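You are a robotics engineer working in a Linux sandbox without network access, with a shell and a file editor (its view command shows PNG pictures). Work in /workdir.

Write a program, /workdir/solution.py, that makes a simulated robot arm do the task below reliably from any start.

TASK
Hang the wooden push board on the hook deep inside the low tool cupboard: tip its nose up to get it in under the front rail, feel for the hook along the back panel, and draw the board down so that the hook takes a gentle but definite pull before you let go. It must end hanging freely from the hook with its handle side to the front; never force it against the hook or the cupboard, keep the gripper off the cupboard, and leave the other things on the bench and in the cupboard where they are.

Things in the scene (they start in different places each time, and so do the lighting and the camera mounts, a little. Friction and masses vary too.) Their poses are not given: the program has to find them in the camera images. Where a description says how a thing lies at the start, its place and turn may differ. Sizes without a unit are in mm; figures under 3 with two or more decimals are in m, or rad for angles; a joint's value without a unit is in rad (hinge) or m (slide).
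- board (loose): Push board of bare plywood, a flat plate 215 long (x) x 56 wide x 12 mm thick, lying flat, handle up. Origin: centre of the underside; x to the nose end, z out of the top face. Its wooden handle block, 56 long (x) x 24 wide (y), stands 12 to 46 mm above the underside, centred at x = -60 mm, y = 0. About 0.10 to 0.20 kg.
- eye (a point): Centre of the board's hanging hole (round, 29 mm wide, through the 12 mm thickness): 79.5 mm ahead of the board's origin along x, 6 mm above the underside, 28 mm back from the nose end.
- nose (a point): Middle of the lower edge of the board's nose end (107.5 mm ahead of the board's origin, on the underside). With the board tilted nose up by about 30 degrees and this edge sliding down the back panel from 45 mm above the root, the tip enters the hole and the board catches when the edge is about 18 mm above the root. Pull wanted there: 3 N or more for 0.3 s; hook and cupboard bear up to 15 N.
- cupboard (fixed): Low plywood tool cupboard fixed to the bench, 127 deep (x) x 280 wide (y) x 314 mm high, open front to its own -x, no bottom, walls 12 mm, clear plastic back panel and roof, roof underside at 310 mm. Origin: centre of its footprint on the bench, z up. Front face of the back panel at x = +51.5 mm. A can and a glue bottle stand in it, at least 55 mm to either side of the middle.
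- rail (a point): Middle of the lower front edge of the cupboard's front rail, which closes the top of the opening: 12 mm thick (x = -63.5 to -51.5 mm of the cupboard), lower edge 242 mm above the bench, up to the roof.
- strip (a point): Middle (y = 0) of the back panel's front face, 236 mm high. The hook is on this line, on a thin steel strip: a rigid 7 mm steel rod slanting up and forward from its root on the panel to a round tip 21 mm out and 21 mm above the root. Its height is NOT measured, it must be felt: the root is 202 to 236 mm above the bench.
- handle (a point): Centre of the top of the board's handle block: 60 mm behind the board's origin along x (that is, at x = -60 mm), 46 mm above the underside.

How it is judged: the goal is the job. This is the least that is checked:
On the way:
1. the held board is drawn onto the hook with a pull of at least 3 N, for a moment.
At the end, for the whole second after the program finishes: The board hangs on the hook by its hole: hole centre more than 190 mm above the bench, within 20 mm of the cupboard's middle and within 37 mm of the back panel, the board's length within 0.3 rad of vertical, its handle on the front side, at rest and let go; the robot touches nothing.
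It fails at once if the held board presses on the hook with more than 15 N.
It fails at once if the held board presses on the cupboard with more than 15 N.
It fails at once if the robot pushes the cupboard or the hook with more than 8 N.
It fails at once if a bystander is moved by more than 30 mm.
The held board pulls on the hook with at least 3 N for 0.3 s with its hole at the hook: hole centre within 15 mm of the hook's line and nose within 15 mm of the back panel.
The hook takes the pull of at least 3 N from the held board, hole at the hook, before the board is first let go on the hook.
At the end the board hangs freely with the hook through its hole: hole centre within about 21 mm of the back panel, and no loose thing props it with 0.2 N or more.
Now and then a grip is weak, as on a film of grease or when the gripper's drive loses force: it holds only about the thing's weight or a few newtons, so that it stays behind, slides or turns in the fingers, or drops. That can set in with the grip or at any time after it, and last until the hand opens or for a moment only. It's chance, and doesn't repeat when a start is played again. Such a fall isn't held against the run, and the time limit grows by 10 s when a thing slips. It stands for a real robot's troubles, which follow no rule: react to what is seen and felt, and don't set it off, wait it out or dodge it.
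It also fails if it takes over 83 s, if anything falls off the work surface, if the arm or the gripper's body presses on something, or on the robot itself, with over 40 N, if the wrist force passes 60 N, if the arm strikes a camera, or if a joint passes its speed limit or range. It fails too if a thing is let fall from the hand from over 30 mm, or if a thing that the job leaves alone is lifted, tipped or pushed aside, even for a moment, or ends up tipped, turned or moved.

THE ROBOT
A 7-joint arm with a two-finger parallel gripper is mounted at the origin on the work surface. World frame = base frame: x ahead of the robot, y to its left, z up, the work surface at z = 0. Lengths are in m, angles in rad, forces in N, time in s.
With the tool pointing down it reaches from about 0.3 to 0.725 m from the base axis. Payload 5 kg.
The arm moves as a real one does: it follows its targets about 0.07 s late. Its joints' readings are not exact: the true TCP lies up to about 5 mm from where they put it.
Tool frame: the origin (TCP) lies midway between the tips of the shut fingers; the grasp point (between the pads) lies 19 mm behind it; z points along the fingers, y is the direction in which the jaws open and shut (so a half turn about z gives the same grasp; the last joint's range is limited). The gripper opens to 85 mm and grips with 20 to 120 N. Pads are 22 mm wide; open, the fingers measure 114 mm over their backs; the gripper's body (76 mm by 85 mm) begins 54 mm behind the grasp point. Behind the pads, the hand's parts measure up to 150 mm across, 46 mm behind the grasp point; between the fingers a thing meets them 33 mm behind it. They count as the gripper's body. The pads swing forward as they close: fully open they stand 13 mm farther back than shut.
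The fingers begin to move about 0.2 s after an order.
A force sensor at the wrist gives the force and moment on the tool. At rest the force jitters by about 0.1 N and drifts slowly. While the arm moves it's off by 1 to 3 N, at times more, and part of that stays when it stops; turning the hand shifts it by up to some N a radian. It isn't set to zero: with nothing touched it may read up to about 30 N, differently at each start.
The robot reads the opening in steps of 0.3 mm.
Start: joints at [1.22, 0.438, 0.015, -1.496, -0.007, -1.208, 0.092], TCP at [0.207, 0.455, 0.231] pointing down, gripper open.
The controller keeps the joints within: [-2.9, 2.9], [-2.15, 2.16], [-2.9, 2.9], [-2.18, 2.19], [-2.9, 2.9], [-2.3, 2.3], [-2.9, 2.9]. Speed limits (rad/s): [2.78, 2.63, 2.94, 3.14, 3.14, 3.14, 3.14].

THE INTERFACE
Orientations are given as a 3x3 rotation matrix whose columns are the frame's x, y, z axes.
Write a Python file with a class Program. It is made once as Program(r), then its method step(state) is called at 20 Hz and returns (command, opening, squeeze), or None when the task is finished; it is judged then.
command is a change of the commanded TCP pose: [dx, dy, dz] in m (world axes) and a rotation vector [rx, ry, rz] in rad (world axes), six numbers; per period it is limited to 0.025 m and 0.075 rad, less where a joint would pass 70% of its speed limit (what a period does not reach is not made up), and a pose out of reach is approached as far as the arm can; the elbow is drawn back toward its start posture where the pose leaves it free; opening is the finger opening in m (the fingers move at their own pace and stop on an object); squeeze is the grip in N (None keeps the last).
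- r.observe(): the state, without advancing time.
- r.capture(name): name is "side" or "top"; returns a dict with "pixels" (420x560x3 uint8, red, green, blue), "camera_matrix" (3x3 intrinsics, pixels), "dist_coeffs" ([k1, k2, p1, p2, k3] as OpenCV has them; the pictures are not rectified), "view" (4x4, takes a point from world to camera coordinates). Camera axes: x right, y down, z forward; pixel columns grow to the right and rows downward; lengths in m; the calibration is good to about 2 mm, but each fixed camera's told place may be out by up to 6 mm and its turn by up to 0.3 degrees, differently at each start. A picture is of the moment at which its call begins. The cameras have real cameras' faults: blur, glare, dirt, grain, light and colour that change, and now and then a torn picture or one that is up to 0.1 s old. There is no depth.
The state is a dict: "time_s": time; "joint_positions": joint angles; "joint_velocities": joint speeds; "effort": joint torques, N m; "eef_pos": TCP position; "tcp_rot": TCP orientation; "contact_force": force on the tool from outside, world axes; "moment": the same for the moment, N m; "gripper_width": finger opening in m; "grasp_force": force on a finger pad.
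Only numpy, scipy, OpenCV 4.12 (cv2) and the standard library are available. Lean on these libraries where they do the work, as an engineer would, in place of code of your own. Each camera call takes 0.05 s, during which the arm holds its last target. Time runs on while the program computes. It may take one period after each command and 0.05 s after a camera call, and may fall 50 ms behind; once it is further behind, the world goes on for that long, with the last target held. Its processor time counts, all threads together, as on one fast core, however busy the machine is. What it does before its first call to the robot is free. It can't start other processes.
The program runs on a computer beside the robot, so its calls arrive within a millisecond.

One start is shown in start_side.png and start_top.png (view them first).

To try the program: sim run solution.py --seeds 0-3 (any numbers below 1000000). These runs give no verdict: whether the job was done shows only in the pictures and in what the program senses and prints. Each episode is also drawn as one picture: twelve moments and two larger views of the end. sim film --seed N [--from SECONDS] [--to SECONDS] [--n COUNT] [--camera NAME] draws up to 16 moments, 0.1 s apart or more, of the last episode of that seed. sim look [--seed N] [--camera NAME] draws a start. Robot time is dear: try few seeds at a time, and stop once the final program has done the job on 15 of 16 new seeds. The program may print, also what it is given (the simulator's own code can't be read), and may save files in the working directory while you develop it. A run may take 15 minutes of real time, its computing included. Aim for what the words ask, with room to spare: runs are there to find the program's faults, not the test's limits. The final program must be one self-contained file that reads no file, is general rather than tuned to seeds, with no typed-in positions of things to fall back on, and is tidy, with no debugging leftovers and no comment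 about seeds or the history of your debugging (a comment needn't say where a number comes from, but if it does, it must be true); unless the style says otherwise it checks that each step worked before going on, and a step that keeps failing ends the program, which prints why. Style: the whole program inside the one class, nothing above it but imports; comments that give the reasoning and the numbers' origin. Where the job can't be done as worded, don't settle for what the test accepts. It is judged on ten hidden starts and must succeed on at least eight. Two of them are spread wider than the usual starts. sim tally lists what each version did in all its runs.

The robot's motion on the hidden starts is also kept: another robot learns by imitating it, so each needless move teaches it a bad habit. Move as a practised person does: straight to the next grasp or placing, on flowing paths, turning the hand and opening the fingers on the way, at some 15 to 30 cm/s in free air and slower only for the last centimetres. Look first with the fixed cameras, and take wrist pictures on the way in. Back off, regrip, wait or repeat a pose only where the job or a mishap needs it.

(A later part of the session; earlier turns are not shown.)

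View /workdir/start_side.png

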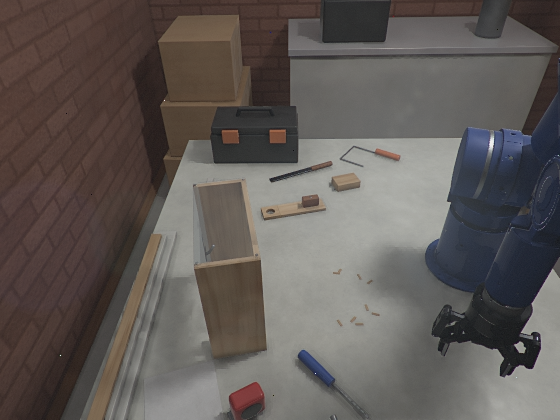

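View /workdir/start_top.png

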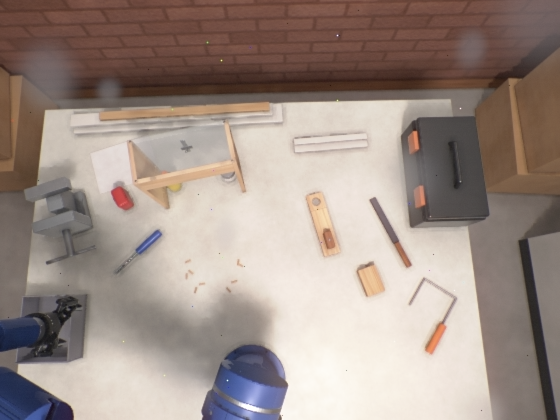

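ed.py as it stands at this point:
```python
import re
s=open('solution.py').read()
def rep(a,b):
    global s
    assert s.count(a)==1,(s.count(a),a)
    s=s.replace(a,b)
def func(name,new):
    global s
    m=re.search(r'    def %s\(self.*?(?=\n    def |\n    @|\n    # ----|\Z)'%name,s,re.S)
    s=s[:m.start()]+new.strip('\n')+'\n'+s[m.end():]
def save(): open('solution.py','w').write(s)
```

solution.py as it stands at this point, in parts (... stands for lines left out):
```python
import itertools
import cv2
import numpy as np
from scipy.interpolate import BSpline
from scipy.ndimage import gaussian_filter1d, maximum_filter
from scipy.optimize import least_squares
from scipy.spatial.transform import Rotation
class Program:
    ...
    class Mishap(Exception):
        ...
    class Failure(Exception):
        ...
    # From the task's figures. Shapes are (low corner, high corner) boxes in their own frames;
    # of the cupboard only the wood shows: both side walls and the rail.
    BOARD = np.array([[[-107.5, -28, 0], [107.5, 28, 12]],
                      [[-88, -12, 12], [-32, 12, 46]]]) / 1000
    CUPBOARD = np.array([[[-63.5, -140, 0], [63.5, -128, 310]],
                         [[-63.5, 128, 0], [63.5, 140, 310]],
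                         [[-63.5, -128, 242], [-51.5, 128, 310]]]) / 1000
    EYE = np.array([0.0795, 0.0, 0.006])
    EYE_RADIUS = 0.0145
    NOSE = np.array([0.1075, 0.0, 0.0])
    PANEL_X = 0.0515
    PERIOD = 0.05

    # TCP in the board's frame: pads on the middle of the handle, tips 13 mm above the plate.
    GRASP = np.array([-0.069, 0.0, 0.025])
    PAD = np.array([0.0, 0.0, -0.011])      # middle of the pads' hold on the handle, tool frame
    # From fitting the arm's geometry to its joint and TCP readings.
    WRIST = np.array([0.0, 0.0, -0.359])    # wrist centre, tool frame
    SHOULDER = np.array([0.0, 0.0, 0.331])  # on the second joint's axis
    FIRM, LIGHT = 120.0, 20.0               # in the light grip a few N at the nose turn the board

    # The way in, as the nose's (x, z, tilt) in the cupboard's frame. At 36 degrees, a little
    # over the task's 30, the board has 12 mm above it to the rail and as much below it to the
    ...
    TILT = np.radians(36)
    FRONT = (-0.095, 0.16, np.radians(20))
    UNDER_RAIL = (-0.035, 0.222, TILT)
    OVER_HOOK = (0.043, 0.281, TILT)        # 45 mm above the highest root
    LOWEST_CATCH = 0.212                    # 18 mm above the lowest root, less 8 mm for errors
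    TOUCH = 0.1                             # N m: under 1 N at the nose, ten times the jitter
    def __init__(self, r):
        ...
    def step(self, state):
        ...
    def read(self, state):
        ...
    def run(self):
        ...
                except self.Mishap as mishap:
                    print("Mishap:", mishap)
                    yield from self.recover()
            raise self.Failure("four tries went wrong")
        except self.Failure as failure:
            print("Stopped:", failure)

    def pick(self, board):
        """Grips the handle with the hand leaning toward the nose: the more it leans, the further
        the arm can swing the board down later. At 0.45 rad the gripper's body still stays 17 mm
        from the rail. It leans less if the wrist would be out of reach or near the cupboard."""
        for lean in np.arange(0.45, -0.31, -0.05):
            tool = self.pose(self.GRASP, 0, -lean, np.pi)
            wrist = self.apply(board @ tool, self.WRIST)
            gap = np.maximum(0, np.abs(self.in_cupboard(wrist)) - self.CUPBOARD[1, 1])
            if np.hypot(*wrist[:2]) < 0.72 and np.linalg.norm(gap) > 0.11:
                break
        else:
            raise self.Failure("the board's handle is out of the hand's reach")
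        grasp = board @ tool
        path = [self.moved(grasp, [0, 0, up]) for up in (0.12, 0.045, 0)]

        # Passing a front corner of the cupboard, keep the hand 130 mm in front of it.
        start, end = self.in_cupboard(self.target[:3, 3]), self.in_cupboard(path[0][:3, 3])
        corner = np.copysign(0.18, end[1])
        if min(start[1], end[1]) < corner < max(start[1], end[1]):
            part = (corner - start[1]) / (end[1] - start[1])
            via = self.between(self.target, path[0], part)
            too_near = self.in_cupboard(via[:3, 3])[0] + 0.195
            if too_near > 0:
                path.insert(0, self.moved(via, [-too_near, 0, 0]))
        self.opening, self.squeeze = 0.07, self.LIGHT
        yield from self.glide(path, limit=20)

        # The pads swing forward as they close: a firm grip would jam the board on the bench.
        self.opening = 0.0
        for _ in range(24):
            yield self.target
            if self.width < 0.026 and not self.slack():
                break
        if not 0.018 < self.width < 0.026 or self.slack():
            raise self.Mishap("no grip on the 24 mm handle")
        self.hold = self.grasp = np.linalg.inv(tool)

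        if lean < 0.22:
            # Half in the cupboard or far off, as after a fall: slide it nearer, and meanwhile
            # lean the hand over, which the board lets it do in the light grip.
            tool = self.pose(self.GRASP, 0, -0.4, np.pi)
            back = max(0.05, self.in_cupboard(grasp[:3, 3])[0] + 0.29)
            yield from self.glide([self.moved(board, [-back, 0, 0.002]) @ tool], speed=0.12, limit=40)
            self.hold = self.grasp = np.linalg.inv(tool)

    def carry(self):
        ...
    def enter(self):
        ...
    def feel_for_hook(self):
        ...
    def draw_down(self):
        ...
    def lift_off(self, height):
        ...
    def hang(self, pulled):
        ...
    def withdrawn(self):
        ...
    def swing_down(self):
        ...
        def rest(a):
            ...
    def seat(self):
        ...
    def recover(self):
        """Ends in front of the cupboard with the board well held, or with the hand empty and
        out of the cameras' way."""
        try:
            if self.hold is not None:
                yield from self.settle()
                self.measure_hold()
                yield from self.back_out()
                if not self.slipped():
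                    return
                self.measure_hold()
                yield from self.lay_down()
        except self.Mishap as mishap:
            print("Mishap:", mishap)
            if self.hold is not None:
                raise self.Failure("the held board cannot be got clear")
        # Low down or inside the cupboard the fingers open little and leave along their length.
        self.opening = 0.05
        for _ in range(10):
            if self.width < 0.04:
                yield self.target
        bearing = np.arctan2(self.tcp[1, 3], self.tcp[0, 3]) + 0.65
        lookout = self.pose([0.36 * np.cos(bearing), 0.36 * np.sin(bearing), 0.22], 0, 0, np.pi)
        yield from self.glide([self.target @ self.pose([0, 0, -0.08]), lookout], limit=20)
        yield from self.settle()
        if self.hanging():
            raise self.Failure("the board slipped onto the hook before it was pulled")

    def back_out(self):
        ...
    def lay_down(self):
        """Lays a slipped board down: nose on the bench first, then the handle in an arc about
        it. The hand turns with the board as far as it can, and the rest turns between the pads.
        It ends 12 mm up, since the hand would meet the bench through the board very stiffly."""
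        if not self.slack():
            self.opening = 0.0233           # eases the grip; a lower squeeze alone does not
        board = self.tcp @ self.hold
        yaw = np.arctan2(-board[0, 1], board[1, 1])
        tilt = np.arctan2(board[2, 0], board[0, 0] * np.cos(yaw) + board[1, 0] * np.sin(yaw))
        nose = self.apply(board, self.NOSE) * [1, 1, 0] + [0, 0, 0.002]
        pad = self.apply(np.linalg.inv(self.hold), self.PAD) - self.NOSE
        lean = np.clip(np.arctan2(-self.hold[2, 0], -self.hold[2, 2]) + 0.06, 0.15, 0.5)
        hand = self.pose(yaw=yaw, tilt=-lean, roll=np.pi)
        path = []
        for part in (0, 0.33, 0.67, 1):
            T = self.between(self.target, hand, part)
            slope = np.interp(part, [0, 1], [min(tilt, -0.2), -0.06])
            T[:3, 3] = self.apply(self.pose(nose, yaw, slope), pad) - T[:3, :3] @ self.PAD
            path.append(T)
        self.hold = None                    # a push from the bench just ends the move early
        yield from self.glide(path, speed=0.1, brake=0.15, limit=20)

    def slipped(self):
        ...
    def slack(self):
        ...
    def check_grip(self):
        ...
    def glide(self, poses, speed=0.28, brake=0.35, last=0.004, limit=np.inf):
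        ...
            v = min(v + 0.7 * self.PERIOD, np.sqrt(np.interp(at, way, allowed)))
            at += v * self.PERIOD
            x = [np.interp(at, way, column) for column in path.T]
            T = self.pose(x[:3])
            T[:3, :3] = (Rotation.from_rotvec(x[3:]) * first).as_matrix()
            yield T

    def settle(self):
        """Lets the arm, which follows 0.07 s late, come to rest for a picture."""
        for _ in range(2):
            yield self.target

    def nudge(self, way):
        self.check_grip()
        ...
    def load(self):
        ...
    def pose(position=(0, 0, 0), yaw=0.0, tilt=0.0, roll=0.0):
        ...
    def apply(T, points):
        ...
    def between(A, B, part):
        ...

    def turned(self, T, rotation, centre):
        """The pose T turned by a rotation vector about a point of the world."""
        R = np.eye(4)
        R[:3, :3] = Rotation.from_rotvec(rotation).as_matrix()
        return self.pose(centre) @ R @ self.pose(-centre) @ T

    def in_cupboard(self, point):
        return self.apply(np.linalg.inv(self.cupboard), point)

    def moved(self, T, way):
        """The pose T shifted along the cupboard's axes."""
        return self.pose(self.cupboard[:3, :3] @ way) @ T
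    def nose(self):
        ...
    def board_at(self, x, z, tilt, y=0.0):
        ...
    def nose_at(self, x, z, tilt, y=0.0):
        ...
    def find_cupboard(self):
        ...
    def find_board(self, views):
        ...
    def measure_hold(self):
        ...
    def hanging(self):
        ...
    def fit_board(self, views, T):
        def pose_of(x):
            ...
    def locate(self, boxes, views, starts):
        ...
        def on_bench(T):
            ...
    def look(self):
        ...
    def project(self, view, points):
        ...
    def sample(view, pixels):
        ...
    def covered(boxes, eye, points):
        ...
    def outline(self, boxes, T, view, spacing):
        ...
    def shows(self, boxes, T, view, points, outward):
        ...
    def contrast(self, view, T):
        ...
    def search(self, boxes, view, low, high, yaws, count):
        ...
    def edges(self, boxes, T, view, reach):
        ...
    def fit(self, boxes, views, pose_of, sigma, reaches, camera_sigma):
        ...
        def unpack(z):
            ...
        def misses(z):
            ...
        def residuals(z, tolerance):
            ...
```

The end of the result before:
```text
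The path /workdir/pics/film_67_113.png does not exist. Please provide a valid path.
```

```bash
cd /workdir && ls pics | grep -E "_11[347]"; ls -la data | tail -60 | awk '{print $5,$9}' | tr '\n' ' '; cat an.py | head -60; cat grab.py; sim look --help
```

```text
film_71_113.png
film_71_114.png
film_76_117.png
part_6_113.png
part_7_114.png
  4096 . 4096 .. 30022062 e1.pkl 4236874 g00.pkl 4236874 g01.pkl 4236874 g02.pkl 4236874 g03.pkl 4236874 g04.pkl 4236874 g05.pkl 4236874 g06.pkl 4236874 g07.pkl 4236874 g08.pkl 4236874 g09.pkl 4236874 g10.pkl 4236874 g11.pkl 13023523 r_0915e.pkl 13021748 r_0f0a2.pkl 13005690 r_1ba1c.pkl 13038594 r_1ec8f.pkl 13031636 r_2240b.pkl 38652661 r_46306.pkl 12987786 r_46f51.pkl 13008732 r_4a3fb.pkl 13008371 r_55350.pkl 13018234 r_6b8f5.pkl 25786576 r_893f2.pkl 13066347 r_96778.pkl 21642234 r_98f1a.pkl 12978082 r_b4544.pkl 34371348 r_ba51e.pkl 34371923 r_bfeeb.pkl 30121754 r_c0355.pkl 13048761 r_c035e.pkl 12991121 r_dffee.pkl 25766542 r_f023c.pkl 13054190 r_fa90e.pkl import pickle,cv2,numpy as np
from scipy.spatial.transform import Rotation as Ro
from tv import *
log,shots,C=pickle.load(open('data/e1.pkl','rb'))
Q=np.array([s['joint_positions'] for _,s,_ in log]);P=np.array([s['eef_pos'] for _,s,_ in log])
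Rs=[];R=Ro.identity()
for k,(ax,sg) in enumerate(zip('ZYZYZYZ',(1,1,1,-1,1,-1,1))):
    R=R*Ro.from_euler(ax,sg*Q[:,k]);Rs.append(R.as_matrix())
cols=[np.tile([0,0,1.],(len(Q),1)),Rs[0][:,:,0],Rs[0][:,:,1],Rs[2][:,:,0],Rs[2][:,:,1],Rs[2][:,:,2],Rs[3][:,:,0],Rs[4][:,:,1],Rs[4][:,:,2],Rs[5][:,:,0],Rs[5][:,:,2]]
A=np.stack(cols,-1).reshape(-1,len(cols));x=np.linalg.lstsq(A,P.ravel(),rcond=None)[0];print(x,np.abs(A@x-P.ravel()).max())
from tv import R
p=Program();p.r=R(shots['start'][0]);vs=p.look()
C,sc,sh=p.fit(p.CUPBOARD,vs,lambda x:C@p.pose([x[0],x[1],0],x[2]),[.02,.02,.2],(6,3,2),.004)
G=p.pose([-0.066,0,0.023],0,-0.3,np.pi)
for k in ('front','in','panel','hook','turned'):
    p.r=R(shots[k][0]);vs=p.look()
    for v,s in zip(vs,sh): v['view']=v['view']@p.pose(s)
    B0=shots[k][1]@np.linalg.inv(G)
    for sub in (vs,vs[:1]):
        B,s,_=p.fit(p.BOARD,sub,lambda x:B0@p.pose([.08+x[0],x[1],x[2]],x[3],x[4])@p.pose([-.08,0,0]),[.008,.005,.005,.01,.03],(6,3,2),0.0005,(p.CUPBOARD,C))
        n=[.1075,0,0];Ci=np.linalg.inv(C)
        print(k,p.apply(Ci@B0,n)*1000,(p.apply(Ci@B,n)-p.apply(Ci@B0,n))*1000,Ro.from_matrix((np.linalg.inv(B0)@B)[:3,:3]).as_rotvec(),s)
import numpy as np, pickle, time, os
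class Program:
    def __init__(s, r):
        s.r=r
        d={'state':r.observe()}
        for n in ('side','top'):
            d[n]=[r.capture(n) for _ in range(3)]
        i=len([f for f in os.listdir('data') if f.startswith('g')])
        pickle.dump(d,open('data/g%02d.pkl'%i,'wb'))
        np.set_printoptions(precision=4,suppress=True)
        if i==0:
            print(d['state'])
            for n in ('side','top'): print({k:v for k,v in d[n][0].items() if k!='pixels'})
    def step(s,st): return None
usage: sim look [-h] [--seed SEED] [--camera CAMERA]

options:
  -h, --help       show this help message and exit
  --seed SEED
  --camera CAMERA
```

```bash
cd /workdir && cat > fk.py <<'E'
import pickle,cv2,numpy as np,glob
from scipy.spatial.transform import Rotation as Ro
np.set_printoptions(precision=4,suppress=True,linewidth=200)
def rots(Q):
    Rs=[];R=Ro.identity()
    for k,(ax,sg) in enumerate(zip('ZYZYZYZ',(1,1,1,-1,1,-1,1))):
        R=R*Ro.from_euler(ax,sg*Q[...,k]);Rs.append(R.as_matrix())
    return Rs
if __name__=='__main__':
    logs=[pickle.load(open(f,'rb'))[0] for f in glob.glob('data/r_*.pkl')]
    Q=np.array([l[1]['joint_positions'] for g in logs for l in g]);P=np.array([l[1]['eef_pos'] for g in logs for l in g]);RT=np.array([l[1]['tcp_rot'] for g in logs for l in g])
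    Rs=rots(Q)
    cols=[np.tile([0,0,1.],(len(Q),1)),Rs[0][:,:,0],Rs[0][:,:,1],Rs[2][:,:,0],Rs[2][:,:,1],Rs[2][:,:,2],Rs[3][:,:,0],Rs[4][:,:,1],Rs[4][:,:,2],Rs[5][:,:,0],Rs[5][:,:,2]]
    A=np.stack(cols,-1).reshape(-1,len(cols));x=np.linalg.lstsq(A,P.ravel(),rcond=None)[0];print(x,np.abs(A@x-P.ravel()).max())
    print(Rs[6][0].T@RT[0])
    for g in logs:
        i=[k for k,l in enumerate(g) if l[0]=='pick'][0]
        print(g[i][1]['eef_pos'],g[i][1]['joint_positions'].round(2))
E
python3 fk.py; python3 - <<'E'
import cv2
import numpy as np
ims=[cv2.imread('/workdir/pics/'+n)[675:] for n in('film_71_113.png','film_71_114.png','film_76_117.png')]
cv2.imwrite('/workdir/pics/z.png',np.vstack(ims))
E
```

View /workdir/pics/z.png

```text
[ 0.331   0.      0.0998  0.     -0.0827  0.4201 -0.     -0.0598  0.3407  0.      0.3588] 1.3877787807814457e-15
[[-1.     -0.0005 -0.    ]
 [ 0.0005 -1.     -0.    ]
 [-0.     -0.      1.    ]]
[ 0.442  -0.3075  0.0276] [-0.31  1.08 -0.1  -1.12 -0.19 -1.31 -0.56]
[ 0.451  -0.1836  0.028 ] [-0.28  1.05 -0.05 -1.13  0.03 -1.42 -0.03]
[ 0.3991 -0.3209  0.0275] [-0.52  1.09 -0.04 -1.04 -0.05 -1.45 -0.18]
[ 0.4382 -0.2768  0.0303] [-0.3   0.95 -0.13 -1.32 -0.06 -1.12 -0.56]
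[ 0.4738 -0.259   0.0275] [-0.46  1.15  0.06 -0.86 -0.01 -1.58  0.09]
[ 0.457  -0.2725  0.0307] [-0.32  0.99 -0.1  -1.22 -0.05 -1.2  -0.41]
[ 0.4684 -0.1682  0.0276] [-0.29  1.06  0.   -1.08  0.04 -1.45  0.08]
[ 0.495  -0.3549  0.0297] [-0.39  1.08 -0.06 -1.03 -0.19 -1.23 -0.78]
[ 0.436  -0.3556  0.0262] [-0.38  1.11 -0.1  -1.07 -0.22 -1.3  -0.66]
[ 0.4702 -0.2842  0.0271] [-0.28  1.11 -0.06 -1.04 -0.19 -1.38 -0.52]
[ 0.3807 -0.2748  0.0276] [-0.3   0.99 -0.14 -1.34 -0.1  -1.22 -0.45]
[ 0.4276 -0.3263  0.0283] [-0.45  1.01 -0.1  -1.18 -0.03 -1.23 -0.37]
[ 0.4468 -0.3623  0.0273] [-0.39  1.12 -0.07 -1.04 -0.25 -1.32 -0.68]
[ 0.4338 -0.2102  0.0275] [-0.32  1.04 -0.04 -1.16  0.   -1.39 -0.08]
[ 0.3968 -0.3389  0.0274] [-0.42  1.06 -0.1  -1.15 -0.16 -1.31 -0.5 ]
[ 0.4488 -0.2611  0.0263] [-0.45  1.11  0.01 -0.98 -0.01 -1.51 -0.  ]
[ 0.4041 -0.278   0.0275] [-0.35  1.03 -0.09 -1.21 -0.09 -1.32 -0.35]
[ 0.457  -0.2965  0.0275] [-0.49  1.16  0.04 -0.84 -0.07 -1.58 -0.04]
[ 0.4062 -0.3251  0.0276] [-0.56  1.11 -0.01 -0.98 -0.03 -1.5  -0.09]
[ 0.4906 -0.2771  0.0285] [-0.31  1.03 -0.06 -1.12 -0.11 -1.24 -0.5 ]
[ 0.4206 -0.2621  0.0275] [-0.5   1.06 -0.02 -1.08  0.06 -1.45  0.09]
```

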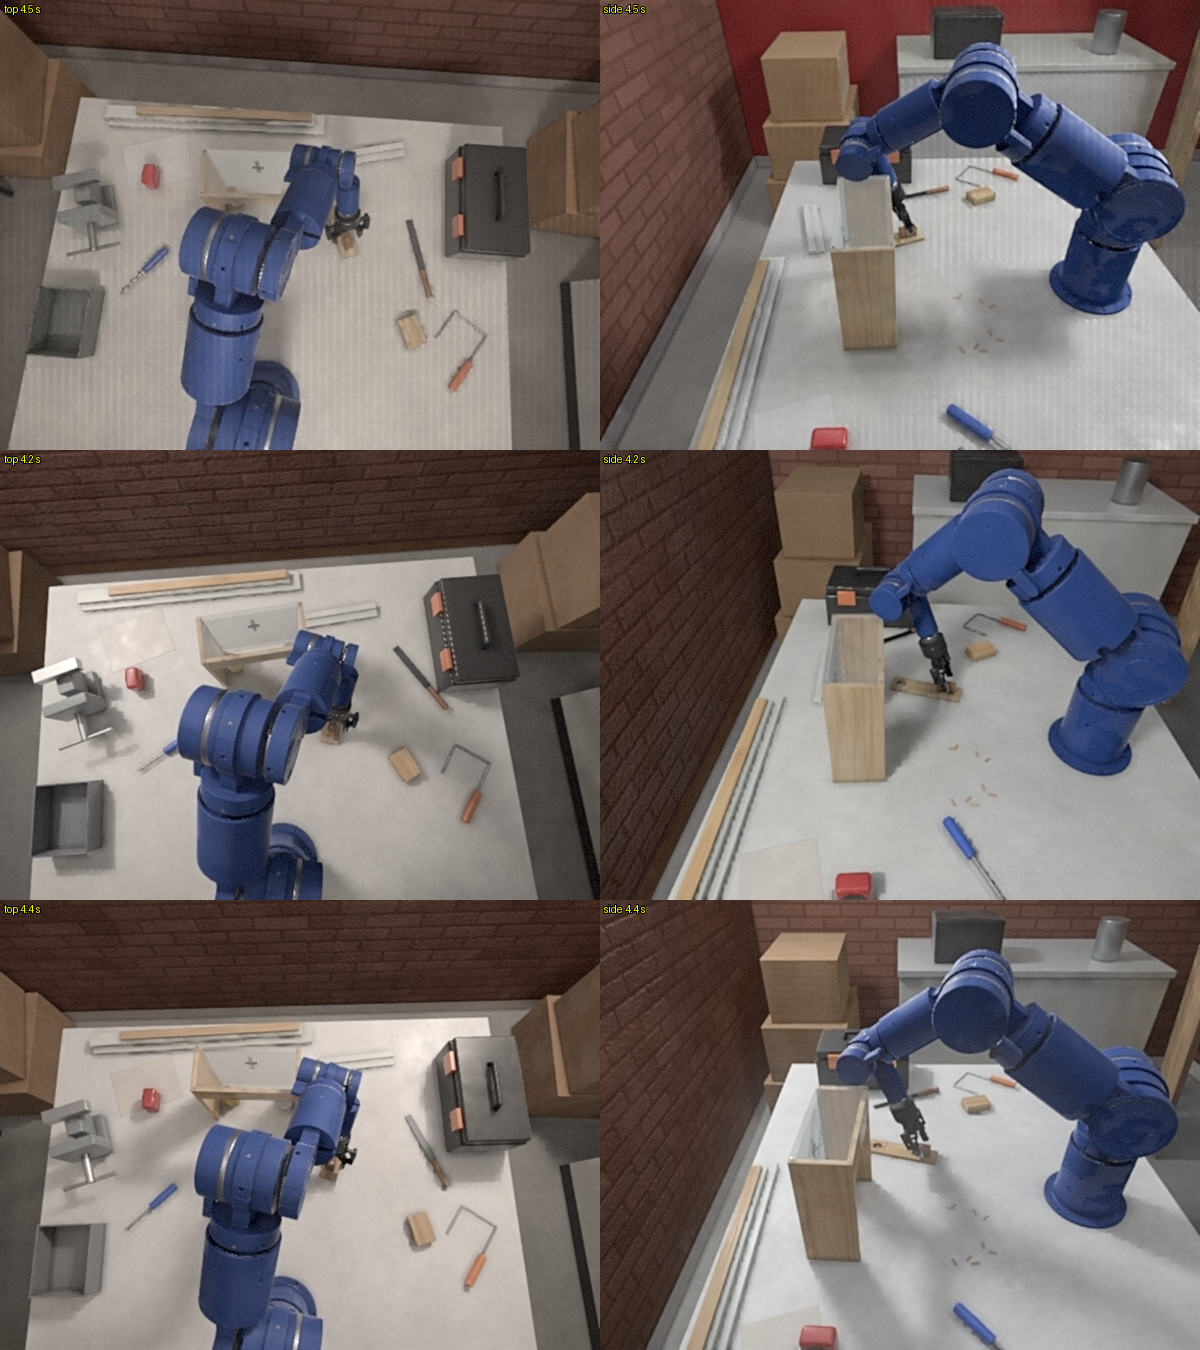

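```bash
cd /workdir && cat > ov.py <<'E'
from fk import *
import sys
def frames(q):
    Rs=rots(np.array(q)); 
    s=np.array([0,0,.331])+.0998*Rs[0][:,1]
    e=s-.0827*Rs[2][:,1]+.4201*Rs[2][:,2]
    f=e+.3407*Rs[4][:,2]
    w=f-.0598*Rs[4][:,1]
    return Rs,e,f,w
if __name__=='__main__':
  tiles=[]
  for fn in ('r_6b8f5','r_c035e'):
    log,shots,C,_=pickle.load(open('data/%s.pkl'%fn,'rb'))
    for idx in (7,10,13) :
        n,c,tcp=shots[idx]
        l=min(log,key=lambda l:np.linalg.norm(l[1]['eef_pos']-tcp[:3,3])); q=l[1]['joint_positions']
        Rs,e,f,w=frames(q)
        V=np.array(c['view']);K=np.array(c['camera_matrix'])
        def pr(P): return cv2.projectPoints(np.array(P,float).reshape(-1,3),cv2.Rodrigues(V[:3,:3])[0],V[:3,3],K,np.array(c['dist_coeffs']))[0].reshape(-1,2)
        im=cv2.resize(c['pixels'][...,::-1],None,fx=4,fy=4,interpolation=cv2.INTER_CUBIC)
        a=np.linspace(0,2*np.pi,40)
        R=Rs[4]
        for y,r,col in((-.035,.05,(0,255,0)),(.13,.05,(0,0,255))):
            P=w+y*R[:,1]+r*(np.outer(np.cos(a),R[:,0])+np.outer(np.sin(a),R[:,2]))
            cv2.polylines(im,[((pr(P)+.5)*4).astype(np.int32)],True,col,1)
        for z in(.09,.23):
            P=f-z*R[:,2]+.06*(np.outer(np.cos(a),R[:,0])+np.outer(np.sin(a),R[:,1]))
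            cv2.polylines(im,[((pr(P)+.5)*4).astype(np.int32)],True,(0,255,255),1)
        cv2.polylines(im,[((pr([e,f,w,tcp[:3,3]])+.5)*4).astype(np.int32)],False,(255,255,255),1)
        u,v=(pr(f)[0]*4).astype(int); im=cv2.copyMakeBorder(im,300,300,300,300,0)
        tiles.append(im[v+50:v+550,u+50:u+550])
  cv2.imwrite('pics/z.png',np.vstack([np.hstack(tiles[:3]),np.hstack(tiles[3:])]))
E
python3 ov.py
```

View /workdir/pics/z.png

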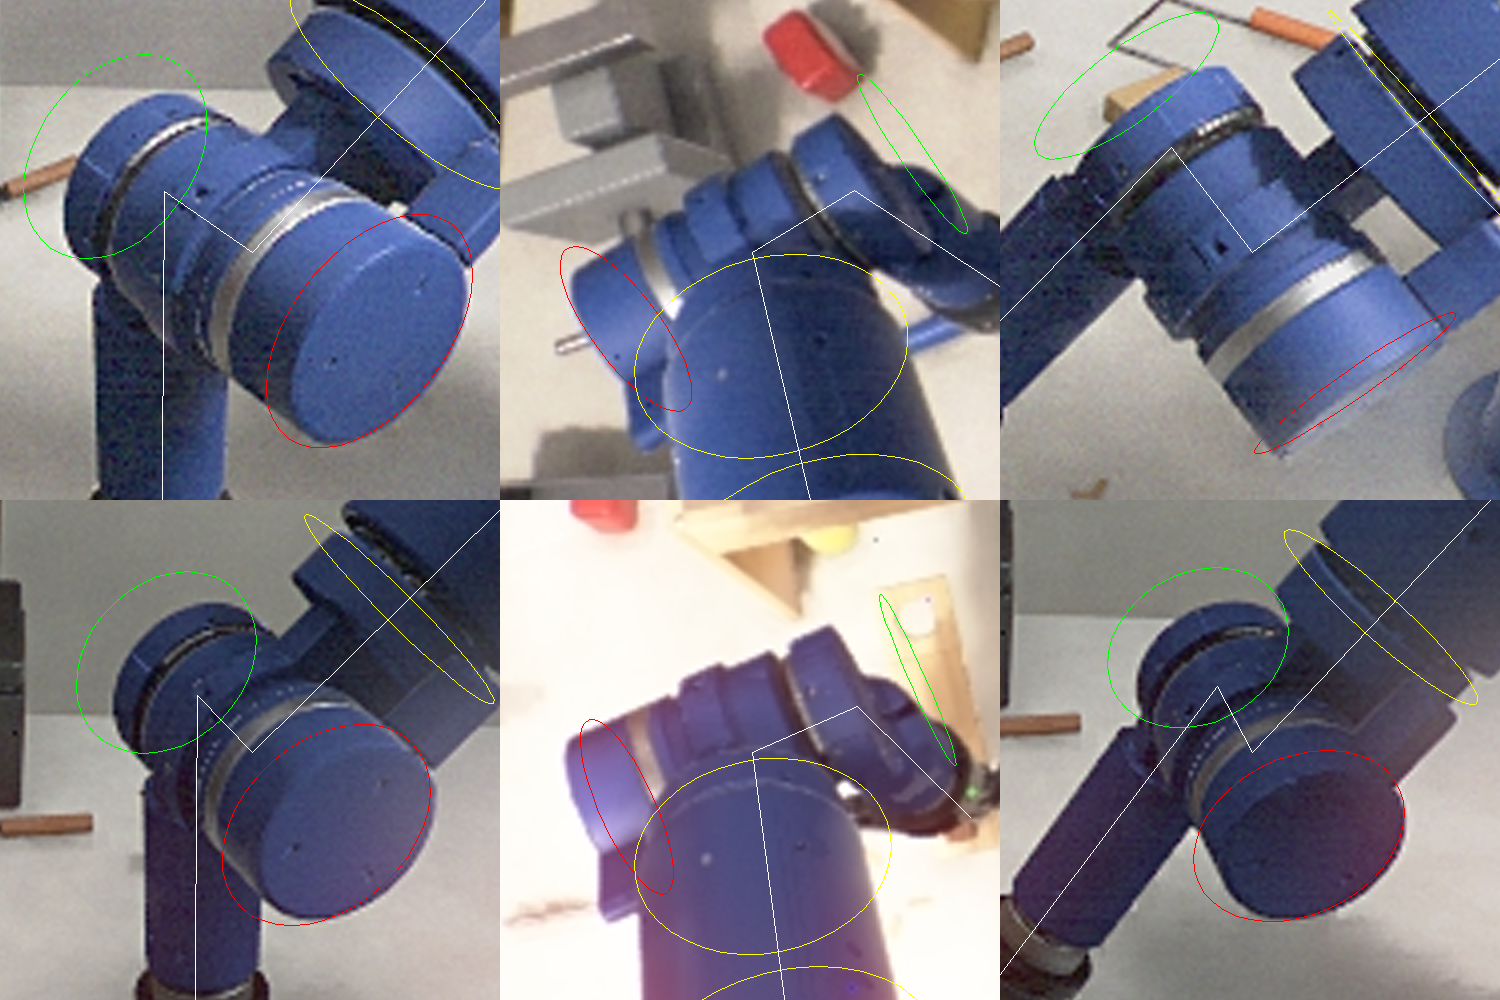

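```bash
cd /workdir && sim run grab.py --seeds 113-114 | grep ran; sim run grab.py --seeds 117 | grep ran; cat tv.py | head -30
cat > arm.py <<'E'
from ov import *
from scipy.optimize import least_squares
from solution import Program
Q0=np.array([1.22, 0.438, 0.015, -1.496, -0.007, -1.208, 0.092])
FL=np.diag([-1,-1,1.])
def fkT(q):
    Rs,e,f,w=frames(q);T=np.eye(4);T[:3,:3]=Rs[6]@FL;T[:3,3]=w+.3588*Rs[6][:,2];return T
def ik(T,q=None,wt=.01):
    def res(q):
        A=fkT(q);return np.r_[A[:3,3]-T[:3,3],.3*Ro.from_matrix(A[:3,:3]@T[:3,:3].T).as_rotvec(),wt*(q-Q0)]
    return least_squares(res,np.array([-.3,1,0,-1.1,0,-1.3,0]) if q is None else q,method='lm').x
a=np.linspace(0,2*np.pi,24,endpoint=False)
def surf(q):
    Rs,e,f,w=frames(q);R=Rs[4]
    H=np.vstack([w+y*R[:,1]+.05*(np.outer(np.cos(a),R[:,0])+np.outer(np.sin(a),R[:,2])) for y in np.linspace(-.012,.138,11)])
    F=np.vstack([f-z*R[:,2]+.066*(np.outer(np.cos(a),R[:,0])+np.outer(np.sin(a),R[:,1])) for z in np.linspace(.07,.27,11)])
    R=Rs[6]
    G=np.vstack([w+z*R[:,2]+.04*(np.outer(np.cos(a),R[:,0])+np.outer(np.sin(a),R[:,1])) for z in np.linspace(.04,.28,13)])
    return H,F,G
def sd(C,P):
    d=np.abs(Program.apply(np.linalg.inv(C),P))-[.0635,.14,.314]
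    return (np.linalg.norm(np.maximum(d,0),axis=1)+np.minimum(d.max(1),0)).min()
def clear(C,q): return np.array([sd(C,P) for P in surf(q)])
if __name__=='__main__':
    out=[]
    for fn in sorted(glob.glob('data/r_*.pkl')):
        log,_,C,_=pickle.load(open(fn,'rb'))
        i=[k for k,l in enumerate(log) if l[0]=='pick'][0]+3;st=log[i][1];q=st['joint_positions']
        qi=ik(fkT(q),wt=.003)
        c=np.min([clear(C,l[1]['joint_positions']) for l in log[::3]],0)
        print(fn[7:12],C[:2,3].round(3),round(np.arctan2(C[1,0],C[0,0]),2),'at grasp',clear(C,q).round(3),'ik',clear(C,qi).round(3),(qi-q)[2].round(2),'run',c.round(3))
    from tv import R
    poses=[]
    for fn in sorted(glob.glob('data/g*.pkl')):
        d=pickle.load(open(fn,'rb'));p=Program(R(d));B=p.find_board(p.find_cupboard());C=p.cupboard;poses.append((C,B))
        print(fn,C[:2,3].round(3),round(np.arctan2(C[1,0],C[0,0]),2),B[:2,3].round(3),round(np.arctan2(B[1,0],B[0,0]),2),[int(1000*clear(C,ik(B@p.pose(p.GRASP,0,-l,np.pi),wt=.003)).min()) for l in(.45,.4,.35,.3,.25,.2,.15,.1,0)])
    pickle.dump(poses,open('data/poses.pk','wb'))
E
python3 arm.py
```

```text
seed 113: ran (1.6 s)
seed 114: ran (1.6 s)
seed 117: ran (1.6 s)
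import pickle,cv2,numpy as np,glob,time,sys
from vis import Program
cv2.setNumThreads(1)
np.set_printoptions(precision=4,suppress=True,linewidth=200)
class R:
    def __init__(s,d): s.d=d; s.i={'top':0,'side':0}
    def capture(s,n): s.i[n]+=1; return s.d[n][(s.i[n]-1)%len(s.d[n])]
def draw(p,im,v,boxes,T,shift,cl=None):
    T=T.copy();T[:3,3]+=shift
    pts,_=p.outline(boxes,T,v,0.008,cl)
    for q in p.project(v,p.apply(T,pts)): cv2.circle(im,tuple(np.round((q+.5)*3-.5).astype(int)),1,(255,0,0),-1)
tiles={0:[],1:[]}
if __name__=='__main__':
  for f in sorted(glob.glob('data/g*.pkl')):
    d=pickle.load(open(f,'rb'));p=Program();p.r=R(d)
    t0=time.process_time();vs=p.look();t1=time.process_time()
    st=p.search(p.CUPBOARD,vs[0],(0.45,-0.15),(0.85,0.45),np.arange(-.7,.8,.08),0.01,3);t2=time.process_time()
    C,sc,shc=p.locate(p.CUPBOARD,vs,st);t3=time.process_time()
    cl=(p.CUPBOARD,C)
    st=p.search(p.BOARD,vs[0],(0.25,-0.55),(0.75,0.1),np.arange(-1.2,1.2,.12),0.01,3);t4=time.process_time()
    B,sb,shb=p.locate(p.BOARD,vs,st,cl);t5=time.process_time()
    y=lambda T:np.r_[T[:2,3],np.arctan2(T[1,0],T[0,0])]
    print(f,y(C),sc.round(2),(shc*1000).round(1).ravel(),y(B),sb.round(2),(shb*1000).round(1).ravel(),np.diff([t0,t1,t2,t3,t4,t5]).round(2))
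    for k,v in enumerate(vs):
        c=d[v['name']][0]
        im=cv2.resize(cv2.undistort(c['pixels'],c['camera_matrix'],c['dist_coeffs'])[...,::-1],None,fx=3,fy=3,interpolation=cv2.INTER_CUBIC)
        draw(p,im,v,p.CUPBOARD,C,shc[k]);draw(p,im,v,p.BOARD,B,shb[k],cl)
        tiles[k].append(im[330:810,320:1140] if k==0 else im[470:1200,480:1000])
  cv2.imwrite('pics/t0.png',np.vstack([np.hstack(tiles[0][i:i+3]) for i in range(0,12,3)]))
  cv2.imwrite('pics/t1.png',np.vstack([np.hstack(tiles[1][i:i+4]) for i in range(0,12,4)]))
0915e [0.624 0.224] -0.08 at grasp [0.211 0.224 0.316] ik [0.211 0.222 0.315] -0.04 run [0.147 0.219 0.003]
0f0a2 [0.604 0.248] 0.12 at grasp [0.204 0.203 0.313] ik [0.204 0.202 0.312] -0.02 run [ 0.112  0.203 -0.002]
1ba1c [0.654 0.133] 0.04 at grasp [0.206 0.205 0.28 ] ik [0.206 0.201 0.28 ] -0.07 run [ 0.115  0.195 -0.001]
1ec8f [0.662 0.168] 0.18 at grasp [0.229 0.245 0.332] ik [0.228 0.243 0.332] -0.05 run [0.163 0.226 0.002]
2240b [0.642 0.122] 0.03 at grasp [0.094 0.115 0.197] ik [0.094 0.114 0.197] -0.03 run [0.093 0.114 0.005]
46306 [0.627 0.109] 0.06 at grasp [0.176 0.186 0.237] ik [0.178 0.181 0.237] -0.11 run [0.079 0.186 0.008]
46f51 [0.642 0.071] 0.11 at grasp [0.052 0.072 0.158] ik [0.051 0.071 0.158] -0.02 run [ 0.051  0.071 -0.005]
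4a3fb [0.646 0.155] -0.05 at grasp [0.101 0.122 0.189] ik [0.101 0.119 0.189] -0.07 run [ 0.099  0.121 -0.004]
55350 [0.669 0.092] -0.16 at grasp [0.128 0.142 0.234] ik [0.128 0.142 0.234] 0.0 run [0.111 0.141 0.001]
6b8f5 [0.651 0.193] -0.18 at grasp [0.201 0.212 0.307] ik [0.2   0.209 0.307] -0.06 run [ 0.126  0.211 -0.006]
893f2 [0.661 0.067] 0.09 at grasp [0.089 0.103 0.2  ] ik [0.089 0.102 0.2  ] -0.02 run [ 0.086  0.102 -0.008]
96778 [0.628 0.056] -0.16 at grasp [0.043 0.081 0.145] ik [0.043 0.079 0.145] -0.02 run [0.043 0.08  0.005]
98f1a [0.655 0.017] -0.05 at grasp [0.023 0.081 0.118] ik [0.023 0.077 0.118] -0.04 run [ 0.022  0.081 -0.005]
b4544 [0.63  0.129] 0.01 at grasp [0.171 0.175 0.239] ik [0.171 0.17  0.238] -0.09 run [0.109 0.175 0.016]
ba51e [0.645 0.198] -0.16 at grasp [0.248 0.252 0.311] ik [0.247 0.245 0.311] -0.09 run [0.07  0.169 0.008]
bfeeb [0.652 0.11 ] -0.07 at grasp [0.207 0.211 0.3  ] ik [0.208 0.207 0.3  ] -0.08 run [0.063 0.175 0.014]
c0355 [0.633 0.203] -0.15 at grasp [0.251 0.251 0.36 ] ik [0.25  0.247 0.359] -0.04 run [0.07  0.171 0.007]
c035e [0.631 0.139] 0.14 at grasp [0.245 0.245 0.325] ik [0.246 0.24  0.325] -0.08 run [ 0.124  0.218 -0.002]
dffee [0.613 0.153] -0.08 at grasp [0.095 0.118 0.164] ik [0.094 0.115 0.163] -0.1 run [ 0.093  0.118 -0.004]
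f023c [0.632 0.084] 0.01 at grasp [0.051 0.076 0.144] ik [0.051 0.071 0.144] -0.09 run [ 0.05   0.075 -0.004]
fa90e [0.632 0.158] -0.11 at grasp [0.183 0.185 0.296] ik [0.183 0.185 0.296] -0.01 run [ 0.106  0.185 -0.007]
data/g00.pkl [0.658 0.106] -0.19 [ 0.534 -0.267] 0.28 [73, 81, 88, 96, 103, 111, 119, 127, 146]
data/g01.pkl [0.628 0.056] -0.16 [ 0.5   -0.263] 0.21 [25, 31, 37, 44, 51, 58, 67, 76, 96]
data/g02.pkl [0.662 0.168] 0.18 [ 0.491 -0.334] -0.13 [222, 223, 225, 228, 232, 236, 241, 247, 259]
data/g03.pkl [0.669 0.092] -0.16 [ 0.554 -0.325] 0.45 [100, 111, 120, 130, 140, 150, 160, 170, 192]
data/g04.pkl [0.642 0.122] 0.03 [ 0.553 -0.263] 0.21 [83, 87, 90, 95, 99, 106, 112, 120, 137]
data/g05.pkl [0.646 0.155] -0.05 [ 0.517 -0.203] -0.29 [101, 98, 95, 92, 91, 91, 92, 94, 101]
data/g06.pkl [0.624 0.224] -0.08 [ 0.52  -0.268] 0.05 [203, 205, 208, 211, 214, 217, 220, 224, 233]
data/g07.pkl [0.632 0.158] -0.11 [ 0.501 -0.335] 0.32 [183, 190, 198, 205, 213, 221, 230, 239, 259]
data/g08.pkl [0.604 0.248] 0.12 [ 0.537 -0.267] 0.27 [201, 207, 211, 215, 220, 226, 232, 239, 255]
data/g09.pkl [0.642 0.071] 0.11 [ 0.509 -0.29 ] 0.27 [50, 60, 71, 80, 89, 98, 108, 118, 141]
data/g10.pkl [0.669 0.052] -0.14 [ 0.501 -0.263] 0.11 [33, 40, 48, 55, 62, 70, 78, 87, 109]
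data/g11.pkl [0.615 0.113] -0.18 [ 0.443 -0.23 ] -0.11 [78, 80, 82, 85, 90, 95, 101, 107, 122]
data/g12.pkl [0.618 0.015] 0.09 [ 0.439 -0.203] -0.22 [-23, -14, -5, 6, 17, 32, 46, 60, 88]
data/g13.pkl [0.61  0.058] 0.05 [ 0.56 -0.2 ] 0.36 [-37, -30, -24, -16, -9, -2, 3, 9, 23]
data/g14.pkl [0.657 0.065] -0.06 [ 0.497 -0.183] -0.29 [-2, -2, -2, 0, 6, 16, 28, 39, 65]
```

```bash
cd /workdir && cat > tab.py <<'E'
from arm import *
p=Program(None)
def railgap(T):
    P=p.apply(np.linalg.inv(p.cupboard)@T,[[x,y,-z] for x in(-.038,.038) for y in (-.04,0,.04) for z in np.arange(.073,.33,.005)])
    return min(np.linalg.norm(np.maximum(0,np.maximum(b[0]-P,P-b[1])),axis=1).min() for b in [p.CUPBOARD[2],np.array([[-.0635,-.14,.31],[.0635,.14,.314]])])
for cx,cy,yaw in[(.58,0,0),(.6,0,0),(.61,.058,.05),(.62,.11,0),(.64,.12,0),(.66,.16,0)]:
    p.cupboard=p.pose([cx,cy,0],yaw);print(cx,cy)
    for lean in(.2,.3,.35,.45,.55):
        p.hold=np.linalg.inv(p.pose(p.GRASP,0,-lean,np.pi))
        keys=[p.FRONT,p.UNDER_RAIL,(.05,.281,p.TILT),(.05,.225,p.TILT)]+[(.05,.24,np.radians(a)) for a in(45,55,60,65,72)]
        Ts=[p.nose_at(*k) for k in keys]
        print('  ',lean,np.array([ik(T,np.array([0,.3,0,-2,0,-.6,0]),.003)[3] for T in Ts]).round(2),[int(1000*railgap(T)) for T in Ts[2:]])
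E
python3 tab.py
```

```text
0.58 0
   0.2 [-2.23 -2.3  -2.   -2.09 -2.28 -2.42 -2.45 -2.47 -2.45] [39, 43, 46, 59, 66, 74, 85]
   0.3 [-2.14 -2.2  -1.89 -1.97 -2.13 -2.33 -2.38 -2.41 -2.42] [31, 36, 38, 49, 56, 63, 74]
   0.35 [-2.09 -2.14 -1.84 -1.92 -2.07 -2.28 -2.34 -2.37 -2.4 ] [27, 31, 34, 44, 50, 57, 67]
   0.45 [-2.   -2.04 -1.73 -1.81 -1.95 -2.15 -2.24 -2.3  -2.34] [19, 23, 25, 33, 39, 45, 54]
   0.55 [-1.91 -1.94 -1.62 -1.7  -1.84 -2.01 -2.12 -2.2  -2.26] [11, 13, 15, 22, 26, 32, 40]
0.6 0
   0.2 [-2.18 -2.26 -1.94 -2.03 -2.22 -2.36 -2.4  -2.41 -2.39] [39, 43, 46, 59, 66, 74, 85]
   0.3 [-2.08 -2.15 -1.84 -1.92 -2.08 -2.27 -2.32 -2.35 -2.36] [31, 36, 38, 49, 56, 63, 74]
   0.35 [-2.04 -2.09 -1.78 -1.86 -2.01 -2.22 -2.28 -2.32 -2.34] [27, 31, 34, 44, 50, 57, 67]
   0.45 [-1.94 -1.99 -1.67 -1.75 -1.9  -2.09 -2.19 -2.24 -2.28] [19, 23, 25, 33, 39, 45, 54]
   0.55 [-1.85 -1.89 -1.56 -1.64 -1.78 -1.96 -2.05 -2.14 -2.21] [11, 13, 15, 22, 26, 32, 40]
0.61 0.058
   0.2 [-2.15 -2.22 -1.91 -1.99 -2.15 -2.3  -2.34 -2.35 -2.33] [39, 43, 46, 59, 66, 74, 85]
   0.3 [-2.05 -2.11 -1.81 -1.88 -2.03 -2.21 -2.26 -2.29 -2.3 ] [31, 36, 38, 49, 56, 63, 74]
   0.35 [-2.01 -2.06 -1.75 -1.83 -1.97 -2.15 -2.22 -2.26 -2.28] [27, 31, 34, 44, 50, 57, 67]
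   0.45 [-1.91 -1.96 -1.64 -1.72 -1.86 -2.03 -2.12 -2.18 -2.22] [19, 23, 25, 33, 39, 45, 54]
   0.55 [-1.82 -1.86 -1.53 -1.61 -1.75 -1.91 -2.   -2.07 -2.14] [11, 13, 15, 22, 26, 32, 40]
0.62 0.11
   0.2 [-2.08 -2.12 -1.85 -1.91 -2.02 -2.15 -2.19 -2.21 -2.19] [39, 43, 46, 59, 66, 74, 85]
   0.3 [-1.99 -2.03 -1.75 -1.81 -1.93 -2.06 -2.11 -2.15 -2.17] [31, 36, 38, 49, 56, 63, 74]
   0.35 [-1.94 -1.99 -1.69 -1.76 -1.89 -2.01 -2.07 -2.11 -2.14] [27, 31, 34, 44, 50, 57, 67]
   0.45 [-1.85 -1.89 -1.58 -1.66 -1.79 -1.92 -1.98 -2.03 -2.08] [19, 23, 25, 33, 39, 45, 54]
   0.55 [-1.75 -1.79 -1.47 -1.54 -1.68 -1.83 -1.89 -1.94 -2.01] [11, 13, 15, 22, 26, 32, 40]
0.64 0.12
   0.2 [-2.02 -2.06 -1.79 -1.85 -1.96 -2.08 -2.12 -2.14 -2.13] [39, 43, 46, 59, 66, 74, 85]
   0.3 [-1.93 -1.98 -1.68 -1.75 -1.87 -1.99 -2.04 -2.08 -2.1 ] [31, 36, 38, 49, 56, 63, 74]
   0.35 [-1.88 -1.93 -1.63 -1.7  -1.82 -1.95 -2.   -2.04 -2.07] [27, 31, 34, 44, 50, 57, 67]
   0.45 [-1.78 -1.83 -1.52 -1.59 -1.72 -1.86 -1.91 -1.96 -2.01] [19, 23, 25, 33, 39, 45, 54]
   0.55 [-1.69 -1.73 -1.4  -1.47 -1.62 -1.76 -1.82 -1.87 -1.93] [11, 13, 15, 22, 26, 32, 40]
0.66 0.16
   0.2 [-1.93 -1.96 -1.69 -1.75 -1.85 -1.95 -1.98 -2.   -2.  ] [39, 43, 46, 59, 66, 74, 85]
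   0.3 [-1.83 -1.88 -1.59 -1.66 -1.77 -1.87 -1.91 -1.95 -1.96] [31, 36, 38, 49, 56, 63, 74]
   0.35 [-1.79 -1.84 -1.54 -1.6  -1.73 -1.83 -1.88 -1.91 -1.94] [27, 31, 34, 44, 50, 57, 67]
   0.45 [-1.69 -1.74 -1.42 -1.49 -1.63 -1.75 -1.8  -1.84 -1.88] [19, 23, 25, 33, 39, 45, 54]
   0.55 [-1.59 -1.64 -1.3  -1.37 -1.52 -1.66 -1.71 -1.76 -1.81] [11, 13, 15, 22, 26, 32, 40]
```

```bash
cd /workdir && cp solution.py v29.py && cat > p13.py <<'E'
from ed import *
rep('''    # TCP in the board's frame: pads on the middle of the handle, tips 13 mm above the plate.
    GRASP = np.array([-0.069, 0.0, 0.025])
    PAD = np.array([0.0, 0.0, -0.011])      # middle of the pads' hold on the handle, tool frame
''','''    # The middle of the pads' hold on the handle, in the board's frame and in the tool's. It
    # leaves the fingertips 12 mm above the plate.
    GRASP = np.array([-0.064, 0.0, 0.035])
    PAD = np.array([0.0, 0.0, -0.011])
    # The hand leans toward the nose: the more, the further the arm can swing the board down
    # later. By the task's figures this much still keeps the gripper's body 17 mm from the rail.
    LEAN = 0.45
''')
func('pick','''
    def pick(self, board):
        """Grips the handle, with the hand as near to its full lean as reach and cupboard allow."""
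        for lean in np.arange(self.LEAN, -0.31, -0.05):
            grasp = board @ self.tool(lean)
            if self.has_room(grasp):
                break
        else:
            raise self.Failure("the board's handle is out of the hand's reach")
        path = [self.moved(grasp, [0, 0, up]) for up in (0.12, 0.045, 0)]
        self.opening, self.squeeze = 0.07, self.LIGHT
        yield from self.glide(self.round_corner(self.target, path[0]) + path, limit=20)

        # The pads swing forward as they close: a firm grip would jam the board on the bench.
        self.opening = 0.0
        for _ in range(24):
            yield self.target
            if self.width < 0.026 and not self.slack():
                break
        if not 0.018 < self.width < 0.026 or self.slack():
            raise self.Mishap("no grip on the 24 mm handle")
        self.hold = self.grasp = np.linalg.inv(self.tool(lean))

        # With too little lean the elbow, folded to its limit with the wrist 0.38 m from the
        # shoulder, would stop the swing early. Then the board is first slid toward the robot,
        # its nose on the bench, while the hand leans over, as the light grip lets it.
        swung = self.apply(self.nose_at(self.PANEL_X, 0.24, np.radians(65)), self.WRIST)
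        if lean < (0.38 if np.linalg.norm(swung - self.SHOULDER) < 0.39 else 0.23):
            leaning = board @ self.tool(self.LEAN)
            yield from self.glide([self.moved(leaning, [-self.setback(leaning), 0, 0.002])],
                                  speed=0.17, last=0.03, limit=35)
            self.hold = self.grasp = np.linalg.inv(self.tool(self.LEAN))
''')
rep('''        self.hold = None                    # a push from the bench just ends the move early
''','''        back = self.setback(self.moved(path[-1], [0.01, 0, -0.012]))    # room to grip it again
        path = [self.moved(T, [-back, 0, 0]) for T in path]
        self.hold = None                    # a push from the bench just ends the move early
''')
rep('''        yield from self.glide([self.target @ self.pose([0, 0, -0.08]), lookout], limit=20)
''','''        free = self.target @ self.pose([0, 0, -0.08])
        yield from self.glide([free, *self.round_corner(free, lookout), lookout], limit=20)
''')
rep('''    def settle(self):
''','''    def round_corner(self, start, end):
        """No pose or one: between two poses, it keeps the hand 130 mm in front of a front corner
        of the cupboard that lies on the way."""
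        a, b = (self.in_cupboard(T[:3, 3])[1] for T in (start, end))
        for corner in (-0.18, 0.18):
            if min(a, b) < corner < max(a, b):
                via = self.between(start, end, (corner - a) / (b - a))
                too_near = self.in_cupboard(via[:3, 3])[0] + 0.195
                if too_near > 0:
                    return [self.moved(via, [-too_near, 0, 0])]
        return []

    def has_room(self, T):
        """Whether a TCP pose down at the bench is within reach and keeps the arm 20 mm from the
        cupboard. The wrist's housing is then at the height of the roof. As the pictures show, it
        sticks out to the left, square to tool and forearm, within 55 mm of a 115 mm line."""
        wrist, tool = self.apply(T, self.WRIST), T[:3, 2]
        reach = np.hypot(*wrist[:2])
        left = np.cross([*wrist[:2] / reach, -0.7], tool)       # the forearm slopes 35 degrees
        parts = np.linspace(0, 1, 8)[:, None]
        points = wrist + np.vstack([parts * 0.115 * left / np.linalg.norm(left), parts * 0.15 * tool])
        gaps = np.maximum(0, np.abs(self.in_cupboard(points)) - self.CUPBOARD_CORNER)
        return reach < 0.72 and np.linalg.norm(gaps, axis=1).min() > 0.055 + 0.02

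    def setback(self, T):
        """How far a TCP pose has to come away from the cupboard's front to have room."""
        for back in np.arange(0, 0.4, 0.01):
            if self.has_room(self.moved(T, [-back, 0, 0])):
                return back
        raise self.Failure("there is no room for the arm in front of the cupboard")

    def settle(self):
''')
rep('''    EYE = np.array''','''    CUPBOARD_CORNER = np.array([0.0635, 0.14, 0.314])
    EYE = np.array''')
rep('''    def in_cupboard(self, point):''','''    def tool(self, lean):
        """The pose of the gripping hand in the board's frame."""
        return self.pose(self.GRASP, 0, -lean, np.pi) @ self.pose(-self.PAD)

    def in_cupboard(self, point):''')
save()
E
python3 p13.py
cat > clr2.py <<'E'
from arm import *
import sys
from multiprocessing import Pool
def one(a):
    it,wide=a
    rng=np.random.default_rng(it);p=Program(None);u=lambda lo,hi:(lo+hi)/2+wide*rng.uniform(-1,1)*(hi-lo)/2
    p.cupboard=C=p.pose([u(.6,.67),u(0,.25),0],u(-.2,.2));B=p.pose([u(.44,.56),u(-.36,-.18),0],u(-.5,.5))
    if it<0: pass
    if sd(C,p.apply(B,[[.11,.03,0.01],[0,.03,0.01],[-.1,.03,.01]]))<.02: return None
    p.target=p.tcp=fkT(Q0);q=Q0;p.wrench=np.zeros((2,3));p.width=.0235;p.pad_force=20;p.unfelt=0;p.hanging=lambda:False
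    out=[];info={}
    sb=p.setback
    def setback(T): info['back']=sb(T);return info['back']
    p.setback=setback
    def go(g,q):
        m=np.ones(4)
        for k,T in enumerate(g):
            if np.allclose(T,p.target): continue
            p.target=p.tcp=T
            if p.hold is not None and 'lean' not in info: info['lean']=np.arcsin(-p.hold[2,0])
            if k%2: continue
            q=ik(T,q,.004);G=p.apply(T,[[x,y,-z] for x in(-.04,.04) for y in(-.06,.06) for z in (.0,.065,.15)])
            c=clear(C,q);c[2]=min(c[2],sd(C,G))
            m=np.minimum(m,np.r_[c,1 if p.hold is None else sd(C,p.apply(T@p.hold,[[x,y,0] for x in(.1075,.05) for y in(-.028,.028)]))])
        return m,q
    try:
        m1,q=go(p.pick(B),q);info.setdefault('lean',np.arcsin(-p.hold[2,0]));T0,q0=p.target,q
        m2,q=go(p.carry(),q);q4=q[3]
        fin=np.arcsin(-p.hold[2,0])
        p.target=p.tcp=p.moved(T0,[0,0,.01]);p.hold=None;p.width=.05
        m3,q=go(p.recover(),q0)
    except p.Failure as e: print(e,C[:2,3],B[:2,3]);return None
    return np.r_[m1,m2,m3[:3],q4,info['lean'],fin,info.get('back',0),C[:2,3],B[:2,3]]
for wide in(1,1.4):
    with Pool() as P: res=np.array([r for r in P.map(one,[(i,wide) for i in range(200)]) if r is not None])
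    np.set_printoptions(precision=3)
    print(len(res),'pick H F G B | carry H F G B | recover H F G | q4 lean final back; slid',np.mean(res[:,14]>0))
    print(np.percentile(res[:,:15],[0,2,10,50,98,100],axis=0))
E
nproc; time OMP_NUM_THREADS=1 python3 clr2.py
```

```text
4
200 pick H F G B | carry H F G B | recover H F G | q4 lean final back; slid 0.225
[[ 0.008  0.05   0.023  0.028  0.017  0.05   0.085  0.031  0.02   0.054  0.031 -1.941 -0.1    0.35   0.   ]
 [ 0.014  0.064  0.043  0.059  0.021  0.065  0.11   0.031  0.023  0.07   0.05  -1.908  0.     0.4    0.   ]
 [ 0.02   0.087  0.067  0.098  0.031  0.096  0.126  0.031  0.03   0.101  0.078 -1.885  0.15   0.45   0.   ]
 [ 0.097  0.128  0.115  1.     0.09   0.129  0.132  0.032  0.096  0.134  0.127 -1.764  0.45   0.45   0.   ]
 [ 0.16   0.242  0.201  1.     0.129  0.232  0.146  0.032  0.195  0.251  0.196 -1.547  0.45   0.45   0.18 ]
 [ 0.18   0.267  0.228  1.     0.144  0.243  0.149  0.032  0.221  0.28   0.219 -1.49   0.45   0.45   0.21 ]]
the board's handle is out of the hand's reach [0.617 0.029] [ 0.561 -0.18 ]
193 pick H F G B | carry H F G B | recover H F G | q4 lean final back; slid 0.2849740932642487
[[-0.005  0.059  0.004  0.021  0.01   0.059  0.076  0.028  0.015  0.063  0.021 -1.987 -0.05   0.25   0.   ]
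 [ 0.008  0.075  0.031  0.033  0.018  0.076  0.09   0.031  0.02   0.081  0.042 -1.962 -0.008  0.35   0.   ]
 [ 0.018  0.098  0.054  0.071  0.028  0.105  0.115  0.031  0.028  0.109  0.075 -1.894  0.15   0.45   0.   ]
 [ 0.103  0.142  0.118  1.     0.092  0.143  0.133  0.032  0.102  0.146  0.127 -1.732  0.45   0.45   0.   ]
 [ 0.194  0.28   0.239  1.     0.158  0.265  0.147  0.032  0.238  0.295  0.234 -1.422  0.45   0.45   0.182]
 [ 0.222  0.312  0.265  1.     0.184  0.282  0.161  0.032  0.272  0.336  0.255 -1.313  0.45   0.45   0.21 ]]

real	3m38.795s
user	13m42.749s
sys	0m0.489s
```

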